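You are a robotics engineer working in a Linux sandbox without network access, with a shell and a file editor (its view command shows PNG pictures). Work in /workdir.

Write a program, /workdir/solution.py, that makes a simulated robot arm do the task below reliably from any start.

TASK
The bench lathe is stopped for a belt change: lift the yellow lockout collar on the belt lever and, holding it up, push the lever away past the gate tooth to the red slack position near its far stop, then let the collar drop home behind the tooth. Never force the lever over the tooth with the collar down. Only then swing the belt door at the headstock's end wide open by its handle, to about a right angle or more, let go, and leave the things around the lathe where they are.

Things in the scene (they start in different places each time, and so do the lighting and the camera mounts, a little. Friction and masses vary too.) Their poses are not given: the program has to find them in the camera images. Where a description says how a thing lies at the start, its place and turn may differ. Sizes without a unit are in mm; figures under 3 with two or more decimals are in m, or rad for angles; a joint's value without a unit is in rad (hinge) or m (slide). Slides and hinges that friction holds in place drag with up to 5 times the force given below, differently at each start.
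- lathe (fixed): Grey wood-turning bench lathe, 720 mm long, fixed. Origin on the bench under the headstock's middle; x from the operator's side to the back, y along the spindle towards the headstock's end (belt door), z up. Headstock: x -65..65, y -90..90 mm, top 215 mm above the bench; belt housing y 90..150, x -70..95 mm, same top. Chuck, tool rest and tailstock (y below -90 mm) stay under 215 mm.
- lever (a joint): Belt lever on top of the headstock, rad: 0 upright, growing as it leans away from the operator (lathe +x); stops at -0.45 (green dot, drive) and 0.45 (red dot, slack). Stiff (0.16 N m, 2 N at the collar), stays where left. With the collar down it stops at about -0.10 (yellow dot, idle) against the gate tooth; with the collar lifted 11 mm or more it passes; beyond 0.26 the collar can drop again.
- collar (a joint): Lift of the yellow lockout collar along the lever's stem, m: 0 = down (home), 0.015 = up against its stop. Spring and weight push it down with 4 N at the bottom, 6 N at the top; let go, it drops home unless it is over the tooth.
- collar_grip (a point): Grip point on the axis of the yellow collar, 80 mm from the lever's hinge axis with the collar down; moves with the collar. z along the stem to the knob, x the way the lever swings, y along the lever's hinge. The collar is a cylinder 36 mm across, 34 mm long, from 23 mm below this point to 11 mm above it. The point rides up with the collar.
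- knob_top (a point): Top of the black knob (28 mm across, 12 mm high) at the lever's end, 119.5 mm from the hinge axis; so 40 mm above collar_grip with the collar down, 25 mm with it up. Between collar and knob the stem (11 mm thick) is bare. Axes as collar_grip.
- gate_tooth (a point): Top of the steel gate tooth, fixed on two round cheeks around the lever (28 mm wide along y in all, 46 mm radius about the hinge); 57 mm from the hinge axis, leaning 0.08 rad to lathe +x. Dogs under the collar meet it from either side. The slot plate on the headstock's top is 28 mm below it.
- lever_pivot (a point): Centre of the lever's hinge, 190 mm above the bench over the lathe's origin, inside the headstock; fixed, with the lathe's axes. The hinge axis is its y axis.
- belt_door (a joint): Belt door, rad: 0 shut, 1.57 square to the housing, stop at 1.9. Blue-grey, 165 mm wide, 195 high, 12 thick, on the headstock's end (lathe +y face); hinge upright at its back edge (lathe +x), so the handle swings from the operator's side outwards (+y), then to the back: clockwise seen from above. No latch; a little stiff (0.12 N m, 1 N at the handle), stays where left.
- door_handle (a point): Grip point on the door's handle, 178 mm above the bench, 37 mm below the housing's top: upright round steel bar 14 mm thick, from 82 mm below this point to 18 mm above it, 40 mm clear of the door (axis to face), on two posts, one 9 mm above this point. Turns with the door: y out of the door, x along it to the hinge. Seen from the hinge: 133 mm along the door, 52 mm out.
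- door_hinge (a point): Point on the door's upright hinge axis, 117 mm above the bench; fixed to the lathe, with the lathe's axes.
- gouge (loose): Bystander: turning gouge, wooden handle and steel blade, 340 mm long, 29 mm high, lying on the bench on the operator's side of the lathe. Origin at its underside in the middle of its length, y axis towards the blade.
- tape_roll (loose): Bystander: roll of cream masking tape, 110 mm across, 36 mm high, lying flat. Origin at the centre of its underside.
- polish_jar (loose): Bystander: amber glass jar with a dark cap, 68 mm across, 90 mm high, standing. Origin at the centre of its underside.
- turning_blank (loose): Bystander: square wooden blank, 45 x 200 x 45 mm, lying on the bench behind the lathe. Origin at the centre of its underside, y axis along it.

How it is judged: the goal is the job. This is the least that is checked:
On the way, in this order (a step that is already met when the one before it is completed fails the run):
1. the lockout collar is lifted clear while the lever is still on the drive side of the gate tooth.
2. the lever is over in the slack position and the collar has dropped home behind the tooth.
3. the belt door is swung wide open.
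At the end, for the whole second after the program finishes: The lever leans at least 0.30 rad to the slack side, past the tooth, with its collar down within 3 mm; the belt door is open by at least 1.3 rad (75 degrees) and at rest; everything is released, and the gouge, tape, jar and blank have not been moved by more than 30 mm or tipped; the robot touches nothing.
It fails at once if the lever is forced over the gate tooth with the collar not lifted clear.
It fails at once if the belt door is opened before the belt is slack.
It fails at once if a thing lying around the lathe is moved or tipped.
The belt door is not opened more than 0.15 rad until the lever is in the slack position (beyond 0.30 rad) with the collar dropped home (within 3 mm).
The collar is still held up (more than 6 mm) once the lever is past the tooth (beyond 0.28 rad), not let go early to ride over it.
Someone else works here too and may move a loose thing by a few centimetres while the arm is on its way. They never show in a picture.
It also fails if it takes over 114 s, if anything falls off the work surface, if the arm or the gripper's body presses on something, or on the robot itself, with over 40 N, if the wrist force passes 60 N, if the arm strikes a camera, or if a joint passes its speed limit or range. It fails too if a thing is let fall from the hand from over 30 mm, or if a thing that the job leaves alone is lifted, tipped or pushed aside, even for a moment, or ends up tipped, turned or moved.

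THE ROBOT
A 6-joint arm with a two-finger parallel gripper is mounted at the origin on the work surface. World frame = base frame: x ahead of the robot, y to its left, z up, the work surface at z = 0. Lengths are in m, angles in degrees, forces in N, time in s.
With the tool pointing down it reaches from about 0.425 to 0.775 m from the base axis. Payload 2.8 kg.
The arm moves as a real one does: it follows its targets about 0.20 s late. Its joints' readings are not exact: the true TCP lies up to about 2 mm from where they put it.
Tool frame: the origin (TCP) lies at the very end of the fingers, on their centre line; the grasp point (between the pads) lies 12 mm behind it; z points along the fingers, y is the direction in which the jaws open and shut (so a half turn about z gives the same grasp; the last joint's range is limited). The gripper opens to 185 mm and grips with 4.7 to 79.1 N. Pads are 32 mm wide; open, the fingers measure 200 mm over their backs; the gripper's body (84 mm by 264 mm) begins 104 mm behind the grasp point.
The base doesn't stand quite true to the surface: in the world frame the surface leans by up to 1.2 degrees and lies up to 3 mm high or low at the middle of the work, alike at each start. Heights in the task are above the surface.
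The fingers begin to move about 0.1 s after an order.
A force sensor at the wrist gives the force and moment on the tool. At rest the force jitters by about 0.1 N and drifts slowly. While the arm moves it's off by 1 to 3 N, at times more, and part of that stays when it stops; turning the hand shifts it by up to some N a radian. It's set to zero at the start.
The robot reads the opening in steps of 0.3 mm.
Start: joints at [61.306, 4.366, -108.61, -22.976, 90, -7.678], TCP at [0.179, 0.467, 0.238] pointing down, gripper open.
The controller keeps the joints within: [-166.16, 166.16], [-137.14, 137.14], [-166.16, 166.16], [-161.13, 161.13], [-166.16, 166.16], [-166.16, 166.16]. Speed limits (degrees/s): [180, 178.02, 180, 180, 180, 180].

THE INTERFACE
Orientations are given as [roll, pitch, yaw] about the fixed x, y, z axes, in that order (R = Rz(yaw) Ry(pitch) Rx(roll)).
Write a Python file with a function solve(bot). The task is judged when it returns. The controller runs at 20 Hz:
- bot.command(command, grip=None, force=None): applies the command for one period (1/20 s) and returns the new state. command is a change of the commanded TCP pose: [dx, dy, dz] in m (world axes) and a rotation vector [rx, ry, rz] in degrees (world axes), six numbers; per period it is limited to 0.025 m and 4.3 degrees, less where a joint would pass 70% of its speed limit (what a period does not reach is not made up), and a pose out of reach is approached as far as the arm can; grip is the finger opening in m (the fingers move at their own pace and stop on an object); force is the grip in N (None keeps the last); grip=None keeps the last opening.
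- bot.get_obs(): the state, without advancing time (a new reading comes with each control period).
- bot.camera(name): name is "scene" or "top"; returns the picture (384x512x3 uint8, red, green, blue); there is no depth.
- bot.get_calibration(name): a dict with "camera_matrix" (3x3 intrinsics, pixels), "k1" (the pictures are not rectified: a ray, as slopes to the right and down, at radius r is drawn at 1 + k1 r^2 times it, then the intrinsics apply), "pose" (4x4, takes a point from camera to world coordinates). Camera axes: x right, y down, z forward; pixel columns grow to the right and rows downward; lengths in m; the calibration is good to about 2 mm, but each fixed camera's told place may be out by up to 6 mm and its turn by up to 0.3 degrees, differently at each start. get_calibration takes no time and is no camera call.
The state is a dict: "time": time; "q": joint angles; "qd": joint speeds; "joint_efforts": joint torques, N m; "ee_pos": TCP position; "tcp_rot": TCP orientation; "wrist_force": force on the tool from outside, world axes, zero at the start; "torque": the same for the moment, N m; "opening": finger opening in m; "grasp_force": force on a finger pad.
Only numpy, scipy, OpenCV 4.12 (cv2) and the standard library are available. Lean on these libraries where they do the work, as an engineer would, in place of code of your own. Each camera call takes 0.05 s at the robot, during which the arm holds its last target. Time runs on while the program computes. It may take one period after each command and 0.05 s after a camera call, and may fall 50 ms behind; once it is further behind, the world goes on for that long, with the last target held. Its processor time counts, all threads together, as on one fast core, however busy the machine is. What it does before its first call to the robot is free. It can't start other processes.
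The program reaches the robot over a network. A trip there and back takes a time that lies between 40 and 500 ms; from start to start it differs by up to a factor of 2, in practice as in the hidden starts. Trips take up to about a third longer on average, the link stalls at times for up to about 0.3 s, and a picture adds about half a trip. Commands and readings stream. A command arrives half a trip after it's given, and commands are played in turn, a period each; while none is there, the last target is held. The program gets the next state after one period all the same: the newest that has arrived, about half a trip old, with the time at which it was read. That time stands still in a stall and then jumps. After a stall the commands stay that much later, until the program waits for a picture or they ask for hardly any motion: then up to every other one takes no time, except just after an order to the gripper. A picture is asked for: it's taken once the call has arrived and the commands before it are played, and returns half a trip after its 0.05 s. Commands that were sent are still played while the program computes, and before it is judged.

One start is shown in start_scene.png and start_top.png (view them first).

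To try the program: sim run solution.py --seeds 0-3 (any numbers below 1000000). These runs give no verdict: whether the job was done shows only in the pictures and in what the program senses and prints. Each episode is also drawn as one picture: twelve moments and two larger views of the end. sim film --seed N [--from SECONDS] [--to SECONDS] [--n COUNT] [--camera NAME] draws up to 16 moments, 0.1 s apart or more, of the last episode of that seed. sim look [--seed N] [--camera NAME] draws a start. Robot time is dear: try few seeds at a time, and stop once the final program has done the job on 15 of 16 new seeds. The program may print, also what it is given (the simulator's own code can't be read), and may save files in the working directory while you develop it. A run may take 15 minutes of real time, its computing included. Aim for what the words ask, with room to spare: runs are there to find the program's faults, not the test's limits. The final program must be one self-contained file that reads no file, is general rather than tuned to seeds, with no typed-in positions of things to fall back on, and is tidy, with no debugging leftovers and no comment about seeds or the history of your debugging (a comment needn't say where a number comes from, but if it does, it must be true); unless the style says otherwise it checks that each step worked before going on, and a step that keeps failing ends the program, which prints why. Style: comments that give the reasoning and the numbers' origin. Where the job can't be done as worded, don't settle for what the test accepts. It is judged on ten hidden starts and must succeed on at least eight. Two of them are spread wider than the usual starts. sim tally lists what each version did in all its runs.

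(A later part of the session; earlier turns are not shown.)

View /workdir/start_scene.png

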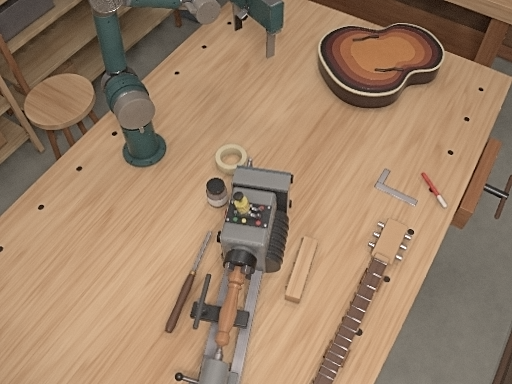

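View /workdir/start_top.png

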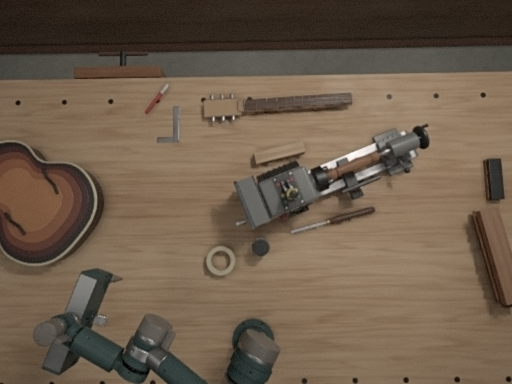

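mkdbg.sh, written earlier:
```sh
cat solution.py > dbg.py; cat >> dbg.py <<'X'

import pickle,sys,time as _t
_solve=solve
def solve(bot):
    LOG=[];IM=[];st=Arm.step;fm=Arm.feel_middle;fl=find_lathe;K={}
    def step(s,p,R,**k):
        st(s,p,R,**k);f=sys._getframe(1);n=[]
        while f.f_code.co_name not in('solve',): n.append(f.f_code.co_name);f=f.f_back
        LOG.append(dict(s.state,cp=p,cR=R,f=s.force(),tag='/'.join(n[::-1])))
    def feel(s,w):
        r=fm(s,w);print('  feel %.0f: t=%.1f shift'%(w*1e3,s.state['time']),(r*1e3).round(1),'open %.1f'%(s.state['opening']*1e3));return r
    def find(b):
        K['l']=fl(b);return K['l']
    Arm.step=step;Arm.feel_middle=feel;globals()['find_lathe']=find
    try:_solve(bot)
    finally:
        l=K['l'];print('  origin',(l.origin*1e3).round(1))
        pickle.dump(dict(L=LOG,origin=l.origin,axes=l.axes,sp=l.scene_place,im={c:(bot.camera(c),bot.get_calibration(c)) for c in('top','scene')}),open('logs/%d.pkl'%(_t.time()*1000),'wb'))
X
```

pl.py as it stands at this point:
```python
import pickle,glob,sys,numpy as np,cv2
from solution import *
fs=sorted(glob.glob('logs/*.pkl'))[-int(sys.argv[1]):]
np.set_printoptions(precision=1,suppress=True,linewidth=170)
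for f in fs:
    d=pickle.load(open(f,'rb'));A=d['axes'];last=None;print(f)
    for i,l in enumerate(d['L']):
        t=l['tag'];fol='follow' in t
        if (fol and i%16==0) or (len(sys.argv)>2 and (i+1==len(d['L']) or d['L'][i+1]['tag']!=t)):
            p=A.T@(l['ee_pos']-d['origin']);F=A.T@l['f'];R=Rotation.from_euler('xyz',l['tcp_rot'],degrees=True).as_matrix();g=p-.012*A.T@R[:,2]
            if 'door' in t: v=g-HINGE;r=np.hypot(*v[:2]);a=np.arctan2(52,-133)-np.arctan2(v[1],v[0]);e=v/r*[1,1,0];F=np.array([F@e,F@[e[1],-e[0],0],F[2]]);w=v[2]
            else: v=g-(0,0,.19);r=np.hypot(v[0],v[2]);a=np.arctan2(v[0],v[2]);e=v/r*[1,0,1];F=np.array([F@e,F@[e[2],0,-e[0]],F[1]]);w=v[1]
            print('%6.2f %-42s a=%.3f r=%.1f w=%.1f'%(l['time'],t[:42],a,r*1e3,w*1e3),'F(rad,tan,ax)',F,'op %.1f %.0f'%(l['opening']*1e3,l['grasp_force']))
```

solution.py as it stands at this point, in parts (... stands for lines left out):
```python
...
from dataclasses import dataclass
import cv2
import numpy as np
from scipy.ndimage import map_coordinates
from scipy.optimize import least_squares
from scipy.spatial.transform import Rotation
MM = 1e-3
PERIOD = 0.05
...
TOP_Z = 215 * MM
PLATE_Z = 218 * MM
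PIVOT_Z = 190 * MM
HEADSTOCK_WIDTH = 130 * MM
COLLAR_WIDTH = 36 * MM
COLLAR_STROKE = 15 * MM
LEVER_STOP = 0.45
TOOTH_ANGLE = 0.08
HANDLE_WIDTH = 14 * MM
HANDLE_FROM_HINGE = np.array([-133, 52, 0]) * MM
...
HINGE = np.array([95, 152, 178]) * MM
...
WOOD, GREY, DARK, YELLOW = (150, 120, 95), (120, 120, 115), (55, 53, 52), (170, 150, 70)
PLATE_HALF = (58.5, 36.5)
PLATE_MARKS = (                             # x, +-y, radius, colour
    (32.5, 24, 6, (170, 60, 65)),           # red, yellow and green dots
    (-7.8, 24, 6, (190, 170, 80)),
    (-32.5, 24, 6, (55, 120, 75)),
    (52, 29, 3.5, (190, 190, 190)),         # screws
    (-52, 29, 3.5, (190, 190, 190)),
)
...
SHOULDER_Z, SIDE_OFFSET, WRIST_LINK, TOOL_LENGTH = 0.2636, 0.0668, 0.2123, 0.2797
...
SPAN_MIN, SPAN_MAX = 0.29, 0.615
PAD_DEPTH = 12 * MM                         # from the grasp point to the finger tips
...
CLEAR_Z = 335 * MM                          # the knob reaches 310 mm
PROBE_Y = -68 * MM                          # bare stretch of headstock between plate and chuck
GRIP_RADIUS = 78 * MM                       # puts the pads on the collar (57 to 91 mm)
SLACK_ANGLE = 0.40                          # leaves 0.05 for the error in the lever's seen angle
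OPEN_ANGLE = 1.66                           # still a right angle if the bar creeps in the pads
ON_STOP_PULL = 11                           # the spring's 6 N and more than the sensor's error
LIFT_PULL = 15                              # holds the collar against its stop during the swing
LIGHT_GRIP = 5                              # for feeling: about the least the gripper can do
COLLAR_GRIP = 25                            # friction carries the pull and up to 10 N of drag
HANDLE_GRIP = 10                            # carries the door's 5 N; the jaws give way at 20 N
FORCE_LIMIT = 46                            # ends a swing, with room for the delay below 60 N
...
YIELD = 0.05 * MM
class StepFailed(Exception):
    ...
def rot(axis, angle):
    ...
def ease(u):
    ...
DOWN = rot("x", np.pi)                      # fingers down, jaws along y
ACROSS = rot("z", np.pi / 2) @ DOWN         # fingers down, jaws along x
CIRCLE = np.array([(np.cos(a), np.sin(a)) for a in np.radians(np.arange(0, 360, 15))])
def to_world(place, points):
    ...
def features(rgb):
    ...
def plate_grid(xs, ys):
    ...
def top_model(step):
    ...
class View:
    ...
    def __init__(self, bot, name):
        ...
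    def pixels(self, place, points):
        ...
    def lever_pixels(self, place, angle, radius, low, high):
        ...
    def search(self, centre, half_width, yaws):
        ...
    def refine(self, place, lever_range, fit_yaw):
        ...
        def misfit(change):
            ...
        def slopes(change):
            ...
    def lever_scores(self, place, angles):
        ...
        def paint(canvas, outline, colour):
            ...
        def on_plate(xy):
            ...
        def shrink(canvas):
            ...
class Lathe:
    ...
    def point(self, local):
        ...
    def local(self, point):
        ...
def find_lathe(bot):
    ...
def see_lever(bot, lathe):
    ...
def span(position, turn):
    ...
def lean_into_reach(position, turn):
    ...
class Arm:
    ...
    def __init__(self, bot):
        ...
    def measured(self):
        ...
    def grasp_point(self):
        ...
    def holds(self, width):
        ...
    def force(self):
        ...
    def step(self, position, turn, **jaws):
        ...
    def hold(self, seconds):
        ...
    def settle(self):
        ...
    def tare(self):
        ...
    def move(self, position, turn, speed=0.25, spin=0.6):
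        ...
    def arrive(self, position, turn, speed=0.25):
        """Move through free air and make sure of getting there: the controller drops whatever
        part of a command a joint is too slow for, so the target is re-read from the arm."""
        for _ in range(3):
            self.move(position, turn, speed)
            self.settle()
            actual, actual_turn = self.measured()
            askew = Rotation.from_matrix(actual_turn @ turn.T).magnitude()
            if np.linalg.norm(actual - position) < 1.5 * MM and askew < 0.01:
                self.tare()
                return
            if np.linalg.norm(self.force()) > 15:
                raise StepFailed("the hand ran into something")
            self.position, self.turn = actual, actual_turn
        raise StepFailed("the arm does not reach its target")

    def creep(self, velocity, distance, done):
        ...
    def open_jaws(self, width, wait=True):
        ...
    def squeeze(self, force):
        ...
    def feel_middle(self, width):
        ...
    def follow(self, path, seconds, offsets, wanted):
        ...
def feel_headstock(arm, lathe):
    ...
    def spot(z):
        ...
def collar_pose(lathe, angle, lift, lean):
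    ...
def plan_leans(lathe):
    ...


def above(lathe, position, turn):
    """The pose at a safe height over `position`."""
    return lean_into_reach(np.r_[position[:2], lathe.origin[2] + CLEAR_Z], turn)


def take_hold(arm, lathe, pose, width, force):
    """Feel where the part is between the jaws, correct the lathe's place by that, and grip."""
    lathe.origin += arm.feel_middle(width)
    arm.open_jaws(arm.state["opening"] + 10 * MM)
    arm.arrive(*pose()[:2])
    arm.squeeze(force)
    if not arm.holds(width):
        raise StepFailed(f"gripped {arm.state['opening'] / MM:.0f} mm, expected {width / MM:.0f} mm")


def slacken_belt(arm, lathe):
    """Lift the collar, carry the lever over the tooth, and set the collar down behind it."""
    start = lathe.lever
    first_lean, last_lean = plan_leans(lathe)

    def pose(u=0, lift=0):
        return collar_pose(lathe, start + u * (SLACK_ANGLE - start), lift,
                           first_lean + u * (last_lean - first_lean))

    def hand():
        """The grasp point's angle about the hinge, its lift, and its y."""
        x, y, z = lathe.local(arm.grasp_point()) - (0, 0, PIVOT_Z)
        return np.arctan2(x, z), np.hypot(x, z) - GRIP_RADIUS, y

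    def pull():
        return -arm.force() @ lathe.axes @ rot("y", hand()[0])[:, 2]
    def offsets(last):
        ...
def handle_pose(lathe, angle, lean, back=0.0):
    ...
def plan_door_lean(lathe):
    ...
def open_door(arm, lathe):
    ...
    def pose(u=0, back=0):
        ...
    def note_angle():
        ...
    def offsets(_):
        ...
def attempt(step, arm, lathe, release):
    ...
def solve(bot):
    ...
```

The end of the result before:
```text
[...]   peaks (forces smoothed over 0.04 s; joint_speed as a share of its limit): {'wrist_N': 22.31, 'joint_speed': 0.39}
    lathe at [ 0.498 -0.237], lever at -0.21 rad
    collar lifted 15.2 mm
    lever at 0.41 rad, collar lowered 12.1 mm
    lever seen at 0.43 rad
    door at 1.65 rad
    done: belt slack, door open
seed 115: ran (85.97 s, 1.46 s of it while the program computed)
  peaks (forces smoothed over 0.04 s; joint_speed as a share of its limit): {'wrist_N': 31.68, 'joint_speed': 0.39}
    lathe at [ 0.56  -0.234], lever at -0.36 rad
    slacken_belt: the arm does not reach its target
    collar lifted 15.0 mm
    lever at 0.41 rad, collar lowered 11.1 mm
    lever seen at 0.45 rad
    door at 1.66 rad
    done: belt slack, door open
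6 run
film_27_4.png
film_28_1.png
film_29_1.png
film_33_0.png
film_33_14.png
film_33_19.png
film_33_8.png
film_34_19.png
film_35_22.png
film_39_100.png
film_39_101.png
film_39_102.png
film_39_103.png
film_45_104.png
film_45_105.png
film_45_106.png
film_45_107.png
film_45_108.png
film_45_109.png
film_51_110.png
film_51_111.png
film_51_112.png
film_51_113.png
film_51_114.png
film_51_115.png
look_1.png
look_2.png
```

```bash
cd /workdir; python3 -c "
import cv2,glob,numpy as np
fs=sorted(glob.glob('pics/film_*_1[01]?.png'),key=lambda f:f[-7:])
T=[]
for f in fs:
    im=cv2.imread(f);a=cv2.resize(im[0:225,0:300],(600,450),interpolation=cv2.INTER_CUBIC)[110:400,170:470];b=im[675:,600:][110:400,170:470]
    t=np.hstack([a,b]);cv2.putText(t,f[-7:-4],(5,20),0,.7,(0,0,255),2);T.append(t)
for k in(0,1):cv2.imwrite(f'z{k}.png',cv2.resize(np.vstack([np.hstack(T[8*k+2*i:8*k+2*i+2]) for i in range(4)]),None,fx=1.5,fy=1.5,interpolation=cv2.INTER_CUBIC))
"; sh mkdbg.sh; sim run dbg.py --seeds 115; python3 pl.py 1 v | sed -n '18,60p'
```

View /workdir/z0.png

View /workdir/z1.png

```text
seed 115: ran (85.99 s, 1.41 s of it while the program computed)
  peaks (forces smoothed over 0.04 s; joint_speed as a share of its limit): {'wrist_N': 35.07, 'joint_speed': 0.39}
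  printed:
    lathe at [ 0.56  -0.234], lever at -0.36 rad
      feel 130: t=19.0 shift [3.7 1.  0. ] open 135.1
      feel 36: t=26.3 shift [ 0.4 -1.3  0. ] open 36.8
    slacken_belt: the arm does not reach its target
      feel 36: t=34.9 shift [-0.   0.1 -0. ] open 36.2
    collar lifted 15.1 mm
    lever at 0.38 rad, collar lowered 11.2 mm
    lever seen at 0.43 rad
      feel 14: t=64.8 shift [-2.8 -0.8 -0. ] open 17.5
    door at 1.66 rad
    done: belt slack, door open
      origin [ 561.1 -235.1   -5.5]
seed 115 drawn, picture: /workdir/pics/film_52_115.png
1 run
 19.68 attempt/feel_headstock/open_jaws/hold      a=0.010 r=21.3 w=-66.5 F(rad,tan,ax) [0.1 0.2 0.2] op 178.8 0
 20.57 attempt/feel_headstock/move                a=0.004 r=81.8 w=-67.0 F(rad,tan,ax) [-0.7 -0.4  0.4] op 180.0 0
 23.22 attempt/slacken_belt/move                  a=-0.129 r=159.3 w=-3.3 F(rad,tan,ax) [-0.3 -0.1  1.6] op 180.0 0
 23.27 attempt/slacken_belt/open_jaws             a=-0.132 r=159.3 w=-2.1 F(rad,tan,ax) [-0.3  0.1  2.6] op 180.0 0
 24.26 attempt/slacken_belt/arrive/move           a=-0.211 r=116.8 w=1.2 F(rad,tan,ax) [-1.  -0.   2.6] op 80.5 0
 25.04 attempt/slacken_belt/arrive/settle/hold    a=-0.320 r=77.8 w=1.1 F(rad,tan,ax) [-0.1  0.1  2.3] op 79.9 0
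 25.24 attempt/slacken_belt/arrive/tare/hold      a=-0.321 r=77.5 w=1.2 F(rad,tan,ax) [-0.1 -0.1  2.4] op 79.9 0
 25.29 attempt/slacken_belt/take_hold/feel/feel_m a=-0.322 r=77.5 w=1.2 F(rad,tan,ax) [ 0.2  0.1 -0. ] op 79.9 0
 26.27 attempt/slacken_belt/take_hold/feel/feel_m a=-0.323 r=77.7 w=0.3 F(rad,tan,ax) [ -4.3   4.4 -10.1] op 36.8 5
 26.32 attempt/slacken_belt/take_hold/open_jaws   a=-0.323 r=77.7 w=0.3 F(rad,tan,ax) [ -4.2   4.3 -10.2] op 36.8 5
 26.78 attempt/slacken_belt/take_hold/open_jaws/h a=-0.323 r=77.6 w=0.5 F(rad,tan,ax) [-0.1  0.1  0.2] op 45.6 0
 27.02 attempt/slacken_belt/take_hold/arrive/move a=-0.323 r=77.6 w=0.5 F(rad,tan,ax) [-0.1 -0.   0. ] op 46.8 0
 27.78 attempt/slacken_belt/take_hold/arrive/sett a=-0.335 r=76.1 w=1.0 F(rad,tan,ax) [-0.3  0.1 -0.1] op 46.8 0
 28.03 attempt/slacken_belt/take_hold/arrive/move a=-0.323 r=77.1 w=0.3 F(rad,tan,ax) [-0.1 -0.2  0.1] op 46.8 0
 28.84 attempt/slacken_belt/take_hold/arrive/sett a=-0.308 r=78.1 w=-0.8 F(rad,tan,ax) [-0.  -0.  -0.1] op 46.8 0
 29.09 attempt/slacken_belt/take_hold/arrive/move a=-0.308 r=78.1 w=-0.8 F(rad,tan,ax) [-0.1  0.1 -0. ] op 46.8 0
 29.89 attempt/slacken_belt/take_hold/arrive/sett a=-0.316 r=78.2 w=-1.3 F(rad,tan,ax) [ 0.   0.2 -0.1] op 46.8 0
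 29.95 attempt/open_jaws                          a=-0.320 r=77.9 w=-1.1 F(rad,tan,ax) [-0.3  0.1  0.2] op 46.8 0
 30.50 attempt/open_jaws/hold                     a=-0.329 r=77.1 w=-0.6 F(rad,tan,ax) [-0.1 -0.  -0.2] op 69.3 0
 31.49 attempt/move                               a=-0.216 r=117.6 w=-0.2 F(rad,tan,ax) [ 0.5  0.4 -0.7] op 69.9 0
 31.75 attempt/slacken_belt/move                  a=-0.174 r=144.6 w=-0.5 F(rad,tan,ax) [ 0.3  0.1 -0.3] op 69.9 0
 31.79 attempt/slacken_belt/open_jaws             a=-0.170 r=147.8 w=-0.5 F(rad,tan,ax) [ 0.1  0.3 -0.4] op 69.9 0
 32.79 attempt/slacken_belt/arrive/move           a=-0.220 r=116.0 w=-0.1 F(rad,tan,ax) [ 0.3  0.3 -0.1] op 79.9 0
 33.63 attempt/slacken_belt/arrive/settle/hold    a=-0.340 r=76.5 w=0.2 F(rad,tan,ax) [ 0.1  0.1 -0.2] op 79.9 0
 33.83 attempt/slacken_belt/arrive/tare/hold      a=-0.341 r=76.3 w=0.2 F(rad,tan,ax) [ 0.   0.3 -0. ] op 79.9 0
 33.88 attempt/slacken_belt/take_hold/feel/feel_m a=-0.341 r=76.2 w=0.2 F(rad,tan,ax) [ 0.1 -0.2  0.1] op 79.9 0
 34.92 attempt/slacken_belt/take_hold/feel/feel_m a=-0.338 r=76.1 w=0.1 F(rad,tan,ax) [-2.1  0.7 -9.9] op 36.2 5
 34.98 attempt/slacken_belt/take_hold/open_jaws   a=-0.339 r=76.1 w=0.1 F(rad,tan,ax) [-2.1  0.7 -9.9] op 36.2 5
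 35.42 attempt/slacken_belt/take_hold/open_jaws/h a=-0.337 r=76.0 w=0.4 F(rad,tan,ax) [0.2 0.1 0.4] op 44.6 0
 35.68 attempt/slacken_belt/take_hold/arrive/move a=-0.335 r=76.0 w=0.5 F(rad,tan,ax) [-0.1 -0.1  0.2] op 46.2 0
 36.44 attempt/slacken_belt/take_hold/arrive/sett a=-0.334 r=76.0 w=0.5 F(rad,tan,ax) [ 0.  -0.1 -0. ] op 46.2 0
 36.64 attempt/slacken_belt/take_hold/arrive/tare a=-0.338 r=75.7 w=0.7 F(rad,tan,ax) [-0.1 -0.2  0.1] op 46.2 0
 36.68 attempt/slacken_belt/take_hold/squeeze     a=-0.338 r=75.7 w=0.8 F(rad,tan,ax) [-0.   0.1  0. ] op 46.2 0
 37.52 attempt/slacken_belt/take_hold/squeeze/hol a=-0.341 r=76.0 w=0.2 F(rad,tan,ax) [ -4.2   7.3 -21.4] op 35.6 25
 38.72 attempt/slacken_belt/move                  a=-0.345 r=83.9 w=0.1 F(rad,tan,ax) [ -5.8   8.9 -26.1] op 35.6 25
 39.54 attempt/slacken_belt/settle/hold           a=-0.348 r=89.3 w=0.0 F(rad,tan,ax) [ -6.6   8.7 -26.5] op 35.6 25
 41.59 attempt/slacken_belt/creep                 a=-0.354 r=91.1 w=0.1 F(rad,tan,ax) [-11.1   9.  -29.1] op 35.6 25
 42.35 attempt/slacken_belt/follow                a=-0.358 r=91.1 w=-0.1 F(rad,tan,ax) [ -8.8   3.4 -20.5] op 35.6 25
 43.15 attempt/slacken_belt/follow                a=-0.357 r=90.2 w=-0.2 F(rad,tan,ax) [ -6.4  -1.6 -13.8] op 35.6 25
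 43.94 attempt/slacken_belt/follow                a=-0.331 r=89.7 w=-0.3 F(rad,tan,ax) [ -6.1  -5.8 -12. ] op 35.6 25
 44.75 attempt/slacken_belt/follow                a=-0.268 r=90.0 w=-0.3 F(rad,tan,ax) [ -6.2  -5.7 -11.1] op 35.6 25
 45.54 attempt/slacken_belt/follow                a=-0.192 r=90.3 w=-0.3 F(rad,tan,ax) [ -6.2  -5.6 -10.2] op 35.6 25
 46.33 attempt/slacken_belt/follow                a=-0.107 r=90.7 w=-0.3 F(rad,tan,ax) [-5.8 -5.7 -9.5] op 35.6 25
```

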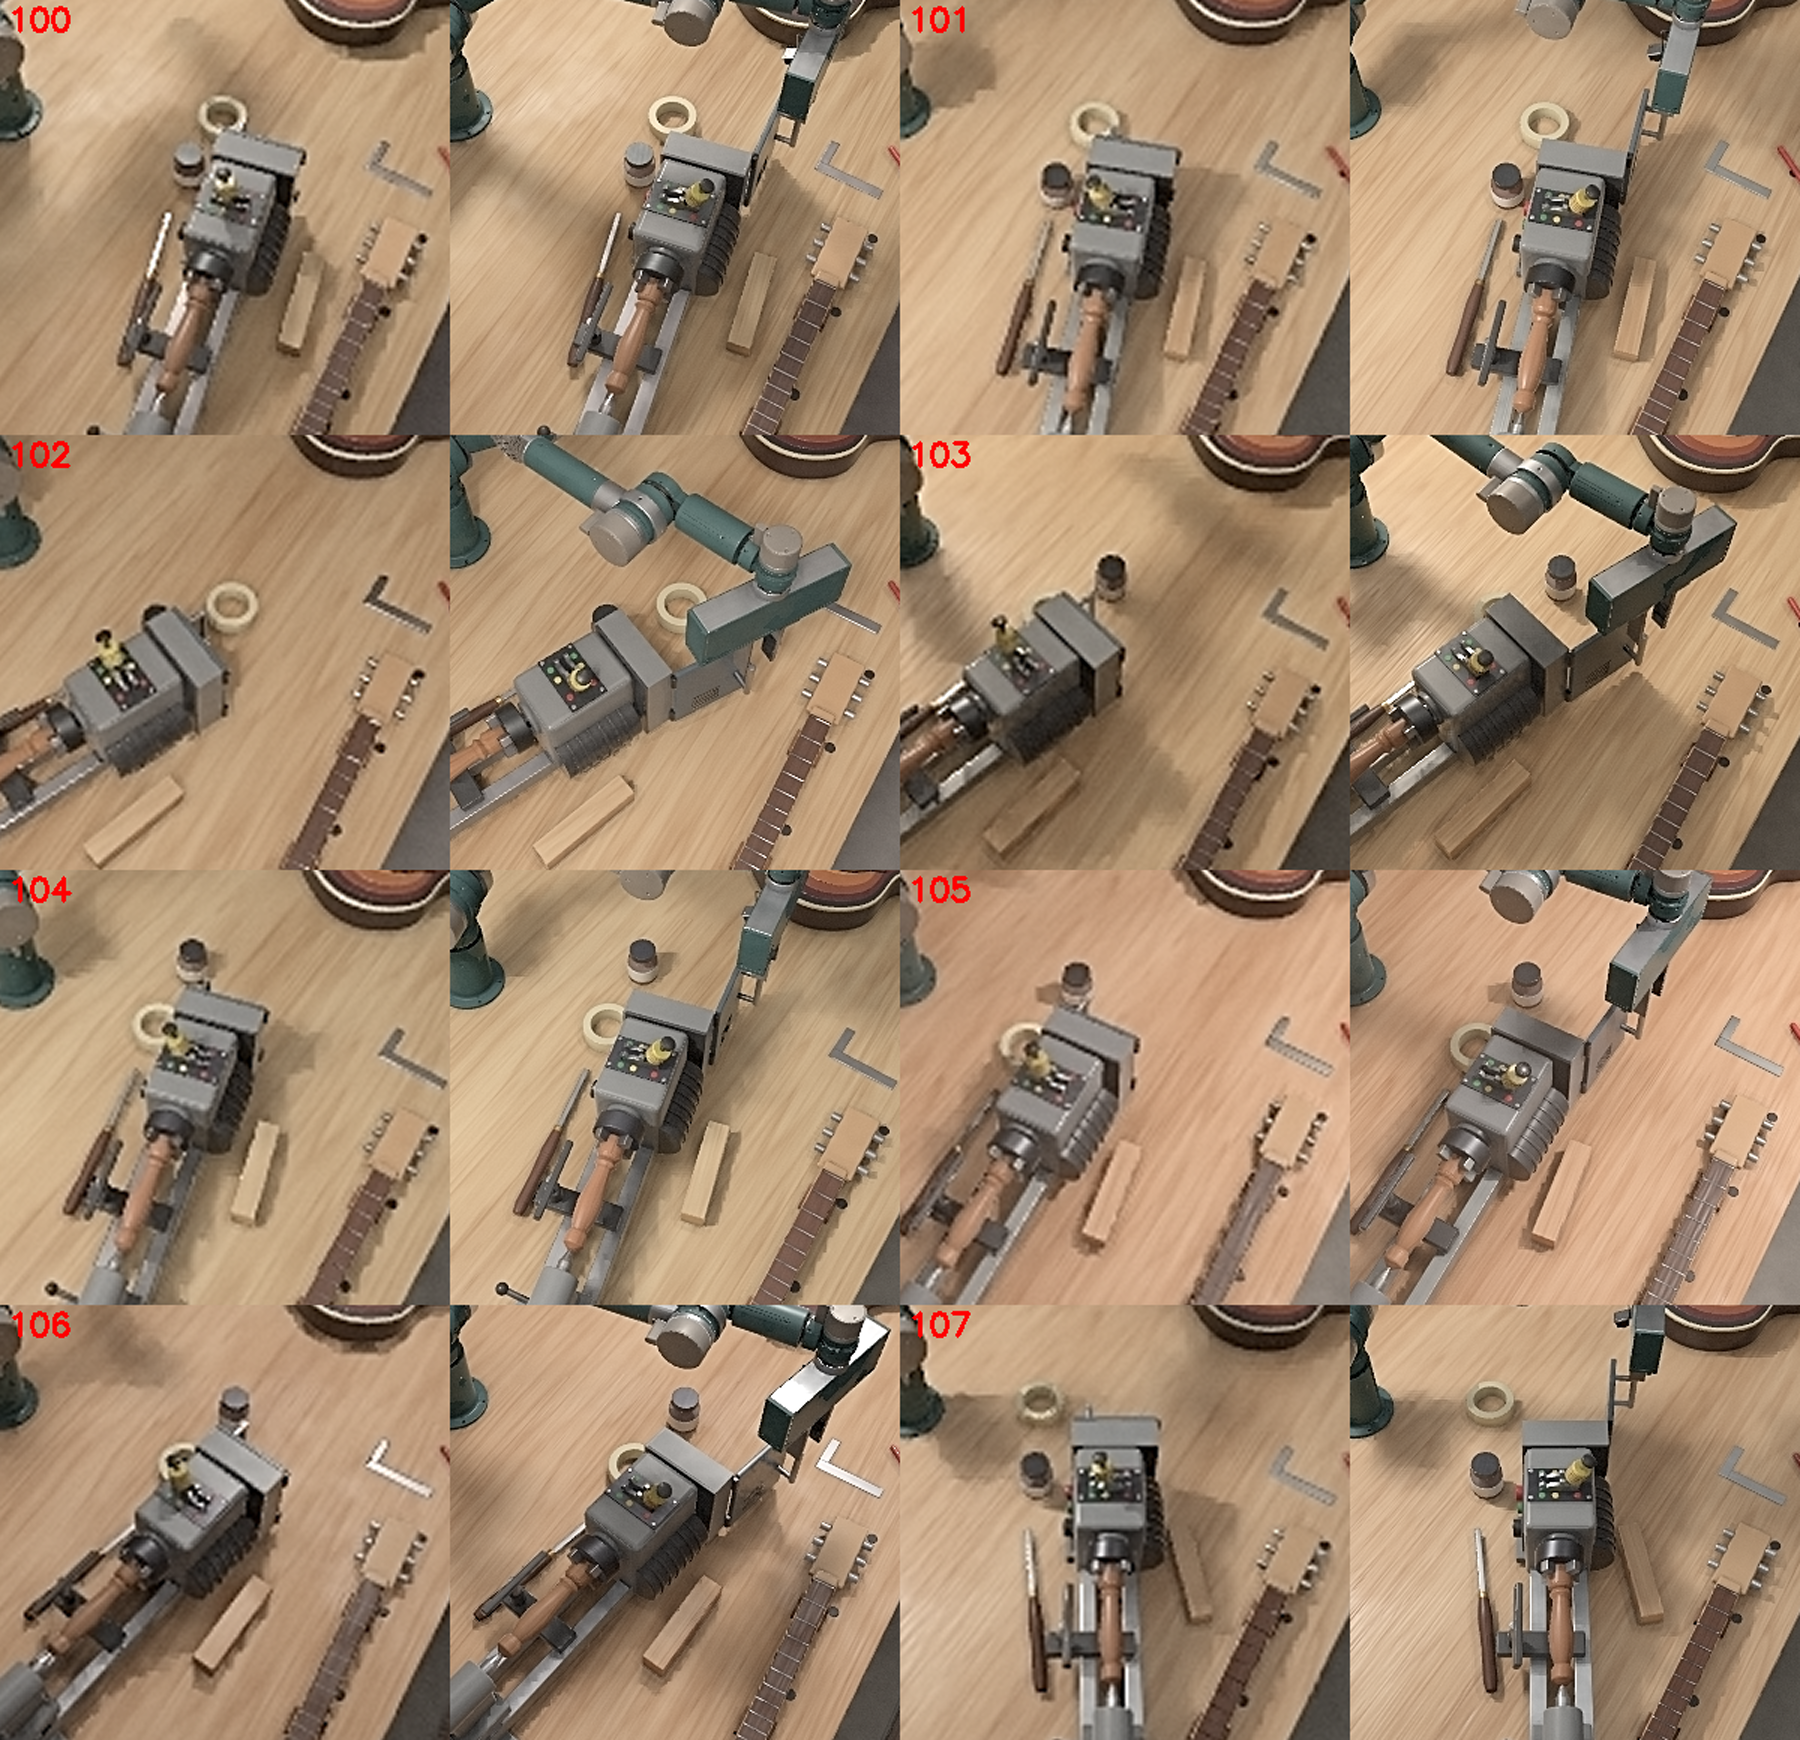

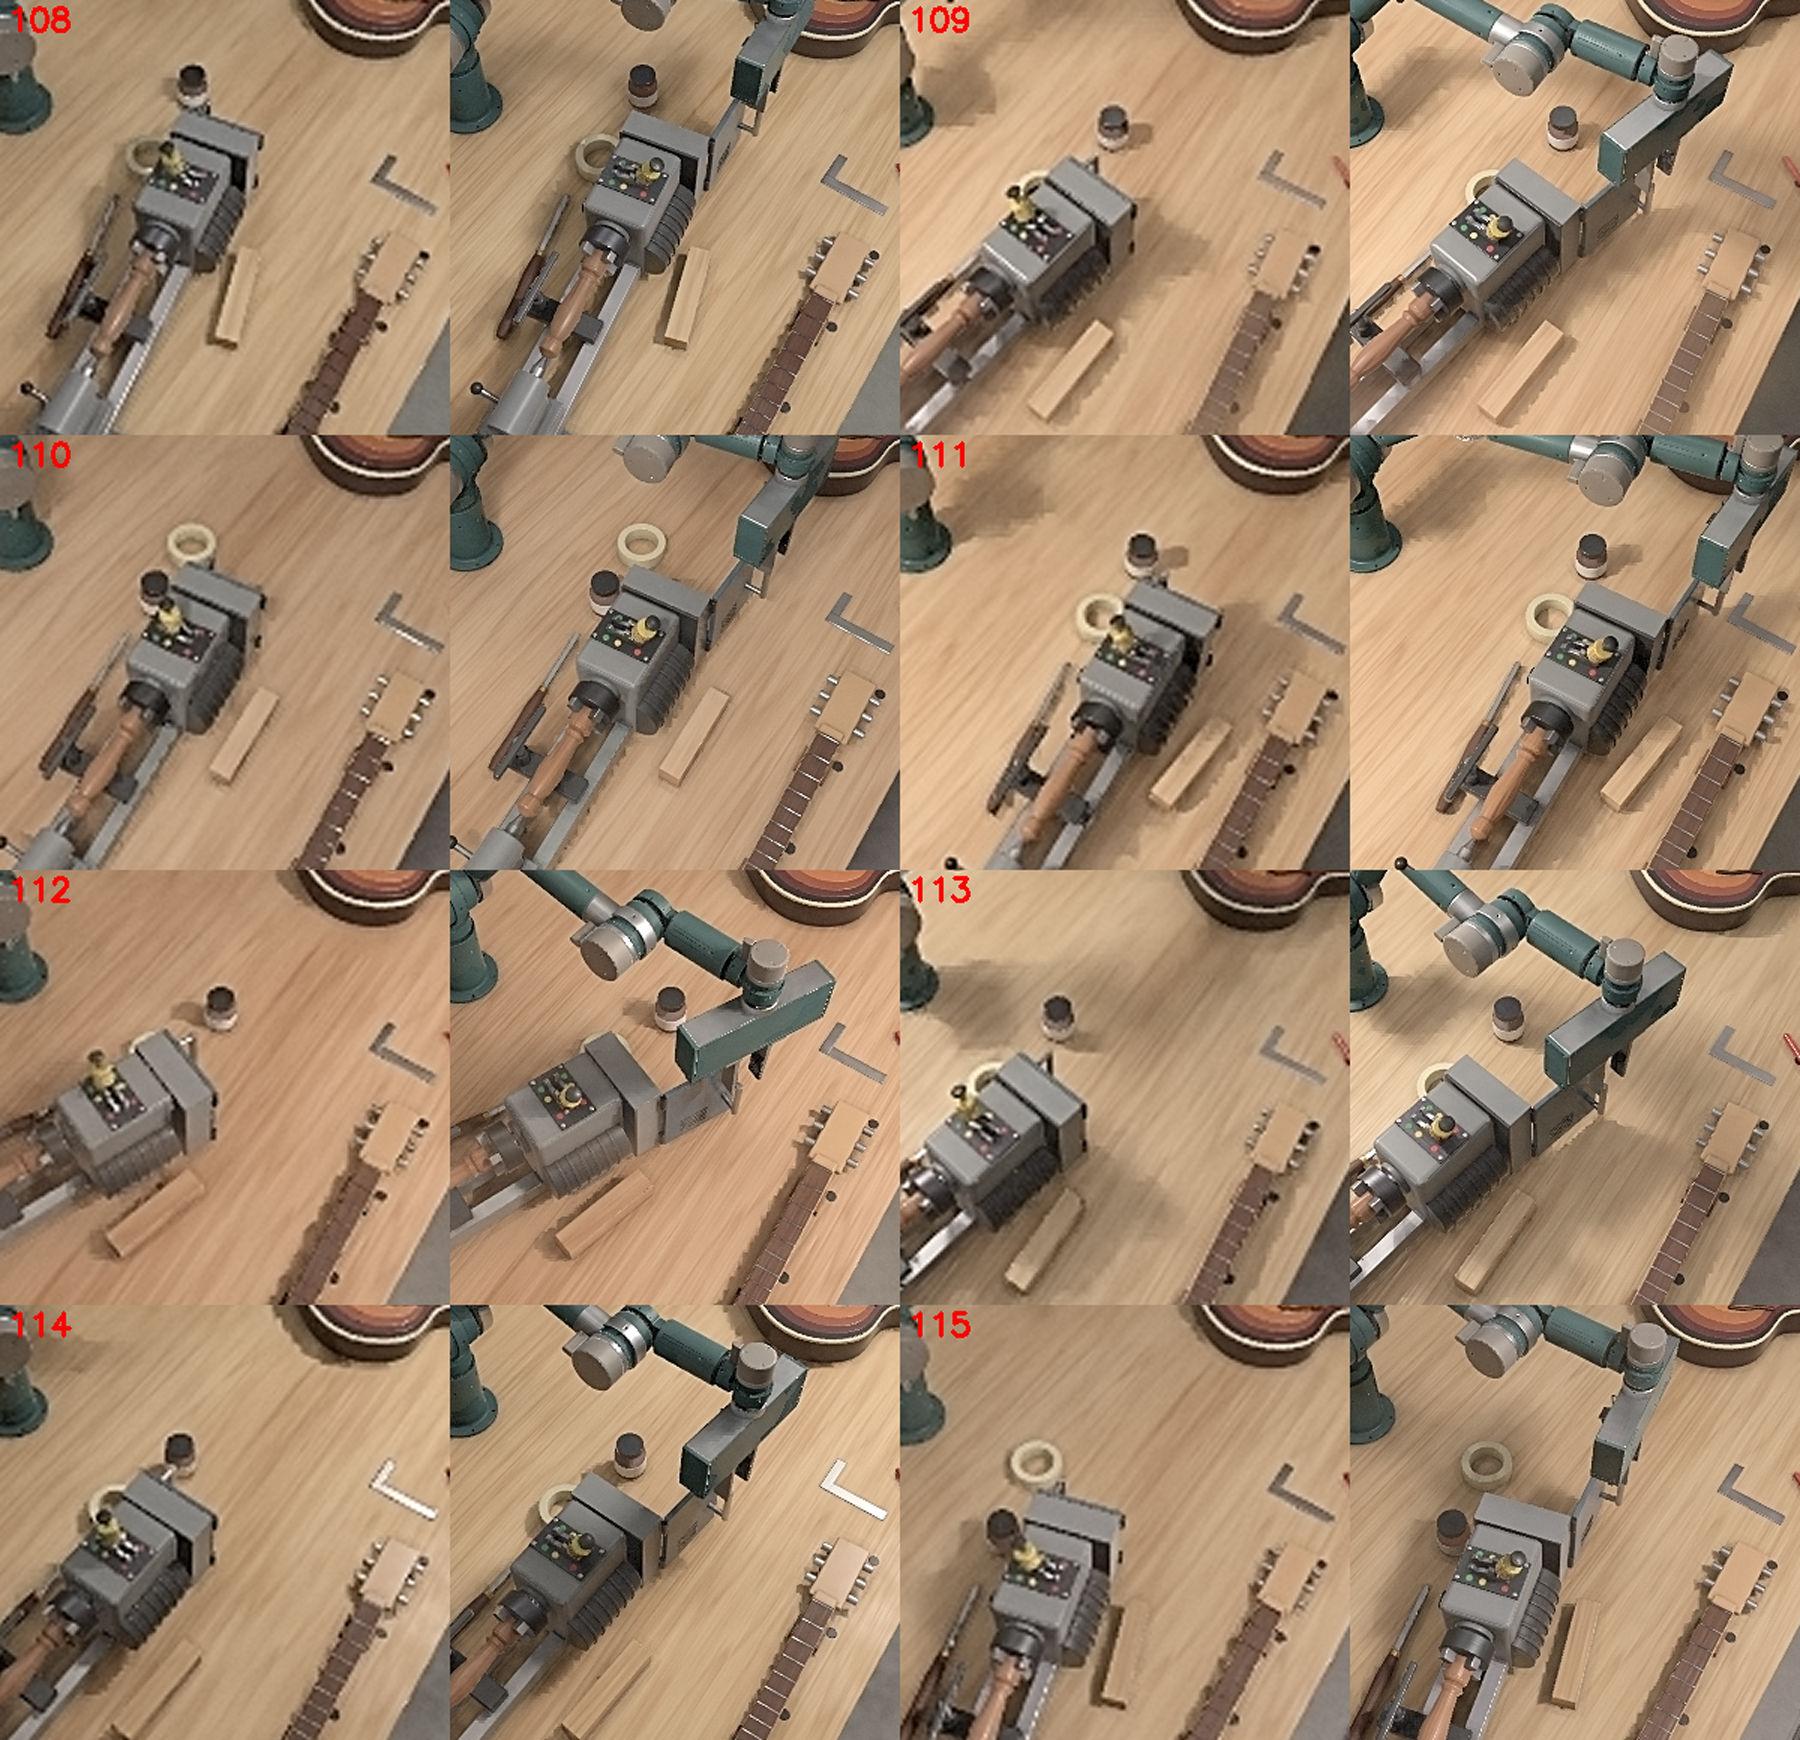

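```bash
cd /workdir; cp solution.py v1.py; python3 - <<'E'
s=open('solution.py').read()
def rep(a,b):
    global s
    assert s.count(a)==1,a
    s=s.replace(a,b)
a=s.index("def take_hold");b=s.index("    if not arm.holds(width):",a)
s=s[:a]+'''def take_hold(arm, lathe, pose, width, force):
    """Centre the hand on a part, correcting the lathe's place with it, and grip.

    Off centre, the jaws load the wrist with up to twice the grip, so the grip stays light until
    the side force is gone.  That force is worked off at 20 N/mm, a little over the arm's stiffness
    so as not to overshoot.
    """
    jaw_axis = arm.turn[:, 1]
    shift = arm.feel_middle(width)
    for _ in range(5):
        lathe.origin += shift
        arm.move(*pose()[:2], speed=0.015)
        arm.settle()
        side_force = arm.hold(0.1) @ jaw_axis
        if abs(side_force) < 6:
            break
        shift = jaw_axis * side_force / 20 * MM
    if arm.state["opening"] > width + 2 * MM:
        raise StepFailed("the hand does not centre")
    arm.squeeze(force)
'''+s[b:]
rep('''            if np.linalg.norm(actual - position) < 1.5 * MM and askew < 0.01:
''','''            # Joint friction alone leaves up to about 2 mm; chasing that only makes the arm hunt.
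            if np.linalg.norm(actual - position) < 3 * MM and askew < 0.015:
''')
open('solution.py','w').write(s)
E
sed -i "s/f=s.force(),/f=s.force(),org=K['l'].origin.copy(),/" mkdbg.sh; sed -i "s/l\['ee_pos'\]-d\['origin'\]/l['ee_pos']-l['org']/" pl.py
sh mkdbg.sh; sim run dbg.py --seeds 115,14 | grep -v drawn;  python3 pl.py 2 v | grep "take_hold.*hold\|slacken_belt/\(follow\|creep\|settle\)\|logs"
```

```text
seed 115: ran (84.08 s, 1.51 s of it while the program computed)
  peaks (forces smoothed over 0.04 s; joint_speed as a share of its limit): {'wrist_N': 28.08, 'joint_speed': 0.39}
  printed:
    lathe at [ 0.56  -0.234], lever at -0.36 rad
      feel 130: t=19.1 shift [3.7 1.  0. ] open 134.8
      feel 36: t=26.4 shift [ 0.3 -1.3  0. ] open 36.8
    collar lifted 15.3 mm
    lever at 0.42 rad, collar lowered 11.4 mm
    lever seen at 0.45 rad
      feel 14: t=60.2 shift [-2.8 -0.8 -0. ] open 19.3
    door at 1.66 rad
    done: belt slack, door open
      origin [ 563.2 -235.4   -5.5]
seed 14: ran (91.1 s, 1.58 s of it while the program computed)
  peaks (forces smoothed over 0.04 s; joint_speed as a share of its limit): {'wrist_N': 26.04, 'joint_speed': 0.35}
  printed:
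    lathe at [ 0.619 -0.041], lever at -0.20 rad
      feel 130: t=18.6 shift [-0.2 -0.  -0. ] open 130.4
      feel 36: t=26.4 shift [ 1.5 -8.5  0. ] open 50.2
    collar lifted 15.3 mm
    lever at 0.42 rad, collar lowered 12.1 mm
    lever seen at 0.45 rad
      feel 14: t=64.8 shift [-4.2 -0.7 -0. ] open 22.2
    door at 1.65 rad
    done: belt slack, door open
      origin [618.6 -50.6  -2.5]
2 run
logs/1799224812151.pkl
 27.46 attempt/slacken_belt/take_hold/settle/hold a=-0.361 r=78.4 w=0.0 F(rad,tan,ax) [ 0.   6.9 -8.9] op 35.9 5
 27.57 attempt/slacken_belt/take_hold/hold        a=-0.361 r=78.4 w=0.0 F(rad,tan,ax) [ 0.1  6.9 -9. ] op 35.9 5
 28.57 attempt/slacken_belt/take_hold/settle/hold a=-0.361 r=78.3 w=0.4 F(rad,tan,ax) [ 2.7  6.8 -7.4] op 35.9 5
 28.69 attempt/slacken_belt/take_hold/hold        a=-0.361 r=78.3 w=0.4 F(rad,tan,ax) [ 2.7  6.9 -7.3] op 35.9 5
 29.69 attempt/slacken_belt/take_hold/settle/hold a=-0.361 r=78.2 w=0.7 F(rad,tan,ax) [ 5.4  4.  -4. ] op 35.9 5
 29.79 attempt/slacken_belt/take_hold/hold        a=-0.361 r=78.2 w=0.7 F(rad,tan,ax) [ 5.4  4.1 -3.9] op 35.9 5
 32.47 attempt/slacken_belt/settle/hold           a=-0.368 r=89.8 w=0.5 F(rad,tan,ax) [-6.3  8.1 -8.3] op 35.6 25
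 35.92 attempt/slacken_belt/creep                 a=-0.376 r=93.5 w=0.5 F(rad,tan,ax) [-11.1   7.9 -11.3] op 35.6 25
 36.67 attempt/slacken_belt/follow                a=-0.380 r=93.6 w=0.5 F(rad,tan,ax) [-14.3   7.9 -12. ] op 35.6 25
 37.45 attempt/slacken_belt/follow                a=-0.356 r=93.6 w=0.3 F(rad,tan,ax) [-12.5  -7.5  -1.4] op 35.6 25
 38.26 attempt/slacken_belt/follow                a=-0.298 r=93.6 w=0.4 F(rad,tan,ax) [-18.1  -9.8  -2.3] op 35.6 25
 39.07 attempt/slacken_belt/follow                a=-0.234 r=93.5 w=0.4 F(rad,tan,ax) [-18.3  -9.9  -2. ] op 35.6 25
 39.87 attempt/slacken_belt/follow                a=-0.161 r=93.4 w=0.4 F(rad,tan,ax) [-18.2  -9.6  -2. ] op 35.6 25
 40.67 attempt/slacken_belt/follow                a=-0.080 r=93.3 w=0.4 F(rad,tan,ax) [-18.5  -9.1  -1.2] op 35.6 25
 41.46 attempt/slacken_belt/follow                a=0.006 r=93.1 w=0.5 F(rad,tan,ax) [-18.3  -8.7  -1.3] op 35.6 25
 42.27 attempt/slacken_belt/follow                a=0.094 r=93.0 w=0.5 F(rad,tan,ax) [-18.5  -8.4  -0.4] op 35.6 25
 43.05 attempt/slacken_belt/follow                a=0.176 r=92.9 w=0.6 F(rad,tan,ax) [-18.9  -7.8  -0.1] op 35.6 25
 43.86 attempt/slacken_belt/follow                a=0.253 r=92.8 w=0.7 F(rad,tan,ax) [-18.9  -7.3   0.1] op 35.6 25
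 44.66 attempt/slacken_belt/follow                a=0.316 r=92.7 w=0.8 F(rad,tan,ax) [-19.5  -7.3   0.6] op 35.6 25
 45.47 attempt/slacken_belt/follow                a=0.364 r=92.7 w=0.8 F(rad,tan,ax) [-19.9  -7.1   0.5] op 35.6 25
 46.27 attempt/slacken_belt/follow                a=0.391 r=92.7 w=0.8 F(rad,tan,ax) [-20.2  -6.8   0.8] op 35.6 25
 47.08 attempt/slacken_belt/follow/settle/hold    a=0.395 r=92.7 w=0.8 F(rad,tan,ax) [-20.3  -6.6   1. ] op 35.6 25
 50.23 attempt/slacken_belt/creep                 a=0.419 r=83.5 w=1.2 F(rad,tan,ax) [ -3.2 -12.2  -2.6] op 35.6 25
 51.01 attempt/slacken_belt/settle/hold           a=0.419 r=81.2 w=1.2 F(rad,tan,ax) [ -3.  -13.2  -2. ] op 35.6 25
 56.25 attempt/slacken_belt/settle/hold           a=-0.233 r=162.1 w=203.8 F(rad,tan,ax) [ 0.5 -0.1 -2.3] op 49.9 0
 61.23 attempt/open_door/take_hold/settle/hold    a=0.011 r=142.9 w=-1.7 F(rad,tan,ax) [-9.6  0.9 -9.3] op 14.0 5
 61.32 attempt/open_door/take_hold/hold           a=0.011 r=142.9 w=-1.7 F(rad,tan,ax) [-9.5  0.9 -9.3] op 14.0 5
 62.35 attempt/open_door/take_hold/settle/hold    a=0.010 r=143.3 w=-1.7 F(rad,tan,ax) [-9.6  1.  -9.3] op 14.0 5
 62.44 attempt/open_door/take_hold/hold           a=0.010 r=143.3 w=-1.7 F(rad,tan,ax) [-9.6  0.9 -9. ] op 14.0 5
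 63.47 attempt/open_door/take_hold/settle/hold    a=0.008 r=143.8 w=-1.7 F(rad,tan,ax) [-9.5  1.  -9.3] op 14.0 5
 63.57 attempt/open_door/take_hold/hold           a=0.008 r=143.8 w=-1.7 F(rad,tan,ax) [-9.6  1.  -9.3] op 14.0 5
 64.58 attempt/open_door/take_hold/settle/hold    a=0.007 r=144.2 w=-1.7 F(rad,tan,ax) [-9.6  0.9 -9.2] op 14.0 5
 64.67 attempt/open_door/take_hold/hold           a=0.007 r=144.2 w=-1.7 F(rad,tan,ax) [-9.7  1.1 -9.3] op 14.0 5
 65.71 attempt/open_door/take_hold/settle/hold    a=0.006 r=144.6 w=-1.7 F(rad,tan,ax) [-9.8  1.  -9.1] op 14.0 5
 65.81 attempt/open_door/take_hold/hold           a=0.006 r=144.6 w=-1.7 F(rad,tan,ax) [-9.6  1.1 -9.3] op 14.0 5
 66.52 attempt/open_door/take_hold/squeeze/hold   a=0.006 r=144.6 w=-1.7 F(rad,tan,ax) [-12.7   0.6 -11.7] op 13.7 10
logs/1799224816063.pkl
 27.88 attempt/slacken_belt/take_hold/settle/hold a=-0.212 r=78.1 w=0.0 F(rad,tan,ax) [ 6.1 -0.4 -7.6] op 36.2 5
 27.97 attempt/slacken_belt/take_hold/hold        a=-0.212 r=78.1 w=0.0 F(rad,tan,ax) [ 6.2 -0.5 -7.6] op 36.2 5
 29.20 attempt/slacken_belt/take_hold/settle/hold a=-0.212 r=78.1 w=0.4 F(rad,tan,ax) [ 6.  -0.8 -6.7] op 36.2 5
 29.29 attempt/slacken_belt/take_hold/hold        a=-0.212 r=78.1 w=0.4 F(rad,tan,ax) [ 5.9 -0.9 -6.7] op 36.2 5
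 30.56 attempt/slacken_belt/take_hold/settle/hold a=-0.212 r=78.1 w=0.7 F(rad,tan,ax) [ 6.  -0.8 -6.7] op 36.2 5
 30.66 attempt/slacken_belt/take_hold/hold        a=-0.212 r=78.1 w=0.7 F(rad,tan,ax) [ 6.1 -0.7 -6.6] op 36.2 5
 31.93 attempt/slacken_belt/take_hold/settle/hold a=-0.209 r=78.0 w=1.0 F(rad,tan,ax) [ 7.8 -3.  -4.4] op 36.2 5
 32.03 attempt/slacken_belt/take_hold/hold        a=-0.209 r=78.0 w=1.0 F(rad,tan,ax) [ 7.9 -3.1 -4.3] op 36.2 5
 35.12 attempt/slacken_belt/settle/hold           a=-0.226 r=87.6 w=0.8 F(rad,tan,ax) [-5.8  4.2 -7.9] op 35.9 25
 40.66 attempt/slacken_belt/creep                 a=-0.235 r=93.4 w=0.7 F(rad,tan,ax) [-11.1   3.8  -9.5] op 35.9 25
 40.85 attempt/slacken_belt/follow                a=-0.237 r=93.4 w=0.7 F(rad,tan,ax) [-12.2   3.9  -9.8] op 35.9 25
 41.67 attempt/slacken_belt/follow                a=-0.238 r=92.2 w=0.6 F(rad,tan,ax) [-6.5  2.5 -5.1] op 35.9 25
 42.47 attempt/slacken_belt/follow                a=-0.181 r=93.4 w=0.6 F(rad,tan,ax) [-18.7  -4.3  -3. ] op 35.9 25
 43.26 attempt/slacken_belt/follow                a=-0.119 r=93.5 w=0.7 F(rad,tan,ax) [-24.4  -5.2  -3. ] op 35.6 25
 44.06 attempt/slacken_belt/follow                a=-0.050 r=93.4 w=0.8 F(rad,tan,ax) [-23.7  -5.3  -1.4] op 35.6 25
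 44.85 attempt/slacken_belt/follow                a=0.026 r=93.3 w=0.8 F(rad,tan,ax) [-23.5  -5.2  -1. ] op 35.6 25
 45.67 attempt/slacken_belt/follow                a=0.110 r=93.1 w=0.9 F(rad,tan,ax) [-23.8  -4.7  -0.7] op 35.6 25
 46.46 attempt/slacken_belt/follow                a=0.192 r=93.0 w=1.0 F(rad,tan,ax) [-24.   -4.7  -0.9] op 35.6 25
 47.25 attempt/slacken_belt/follow                a=0.266 r=92.9 w=1.1 F(rad,tan,ax) [-24.4  -4.5  -0.4] op 35.6 25
 48.06 attempt/slacken_belt/follow                a=0.331 r=92.9 w=1.3 F(rad,tan,ax) [-25.2  -4.   -0.3] op 35.6 25
 48.86 attempt/slacken_belt/follow                a=0.377 r=92.8 w=1.3 F(rad,tan,ax) [-25.4  -4.1  -0.3] op 35.6 25
 49.27 attempt/slacken_belt/follow                a=0.391 r=92.8 w=1.3 F(rad,tan,ax) [-25.6  -3.7  -0.1] op 35.6 25
 50.23 attempt/slacken_belt/follow/settle/hold    a=0.400 r=92.8 w=1.4 F(rad,tan,ax) [-25.9  -3.6  -0.3] op 35.6 25
 53.83 attempt/slacken_belt/creep                 a=0.423 r=83.5 w=1.7 F(rad,tan,ax) [-4.9 -5.  -3.5] op 35.6 25
 54.81 attempt/slacken_belt/settle/hold           a=0.425 r=80.7 w=1.7 F(rad,tan,ax) [-4.3 -5.3 -4.4] op 35.6 25
 60.33 attempt/slacken_belt/settle/hold           a=-0.236 r=161.9 w=204.0 F(rad,tan,ax) [-0.  -0.2 -0.8] op 49.9 0
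 66.12 attempt/open_door/take_hold/settle/hold    a=0.001 r=143.1 w=-2.4 F(rad,tan,ax) [ -9.5   3.2 -10.2] op 14.0 5
 66.22 attempt/open_door/take_hold/hold           a=0.001 r=143.1 w=-2.4 F(rad,tan,ax) [ -9.5   3.2 -10.1] op 14.0 5
 67.50 attempt/open_door/take_hold/settle/hold    a=-0.001 r=143.6 w=-2.4 F(rad,tan,ax) [ -9.5   3.2 -10.1] op 14.0 5
 67.61 attempt/open_door/take_hold/hold           a=-0.001 r=143.6 w=-2.4 F(rad,tan,ax) [ -9.4   3.3 -10.3] op 14.0 5
 68.82 attempt/open_door/take_hold/settle/hold    a=-0.002 r=144.1 w=-2.4 F(rad,tan,ax) [ -9.4   3.3 -10.1] op 14.0 5
 68.91 attempt/open_door/take_hold/hold           a=-0.002 r=144.1 w=-2.4 F(rad,tan,ax) [ -9.5   3.2 -10.4] op 14.0 5
 70.19 attempt/open_door/take_hold/settle/hold    a=-0.003 r=144.5 w=-2.4 F(rad,tan,ax) [ -9.6   3.3 -10.2] op 14.0 5
 70.27 attempt/open_door/take_hold/hold           a=-0.003 r=144.5 w=-2.4 F(rad,tan,ax) [ -9.4   3.2 -10.2] op 14.0 5
 71.55 attempt/open_door/take_hold/settle/hold    a=-0.004 r=145.0 w=-2.4 F(rad,tan,ax) [ -9.5   3.2 -10.2] op 14.0 5
 71.66 attempt/open_door/take_hold/hold           a=-0.004 r=145.0 w=-2.4 F(rad,tan,ax) [ -9.6   3.3 -10.2] op 14.0 5
 72.51 attempt/open_door/take_hold/squeeze/hold   a=-0.004 r=144.9 w=-2.3 F(rad,tan,ax) [-17.1   5.5 -16.4] op 13.7 10
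```

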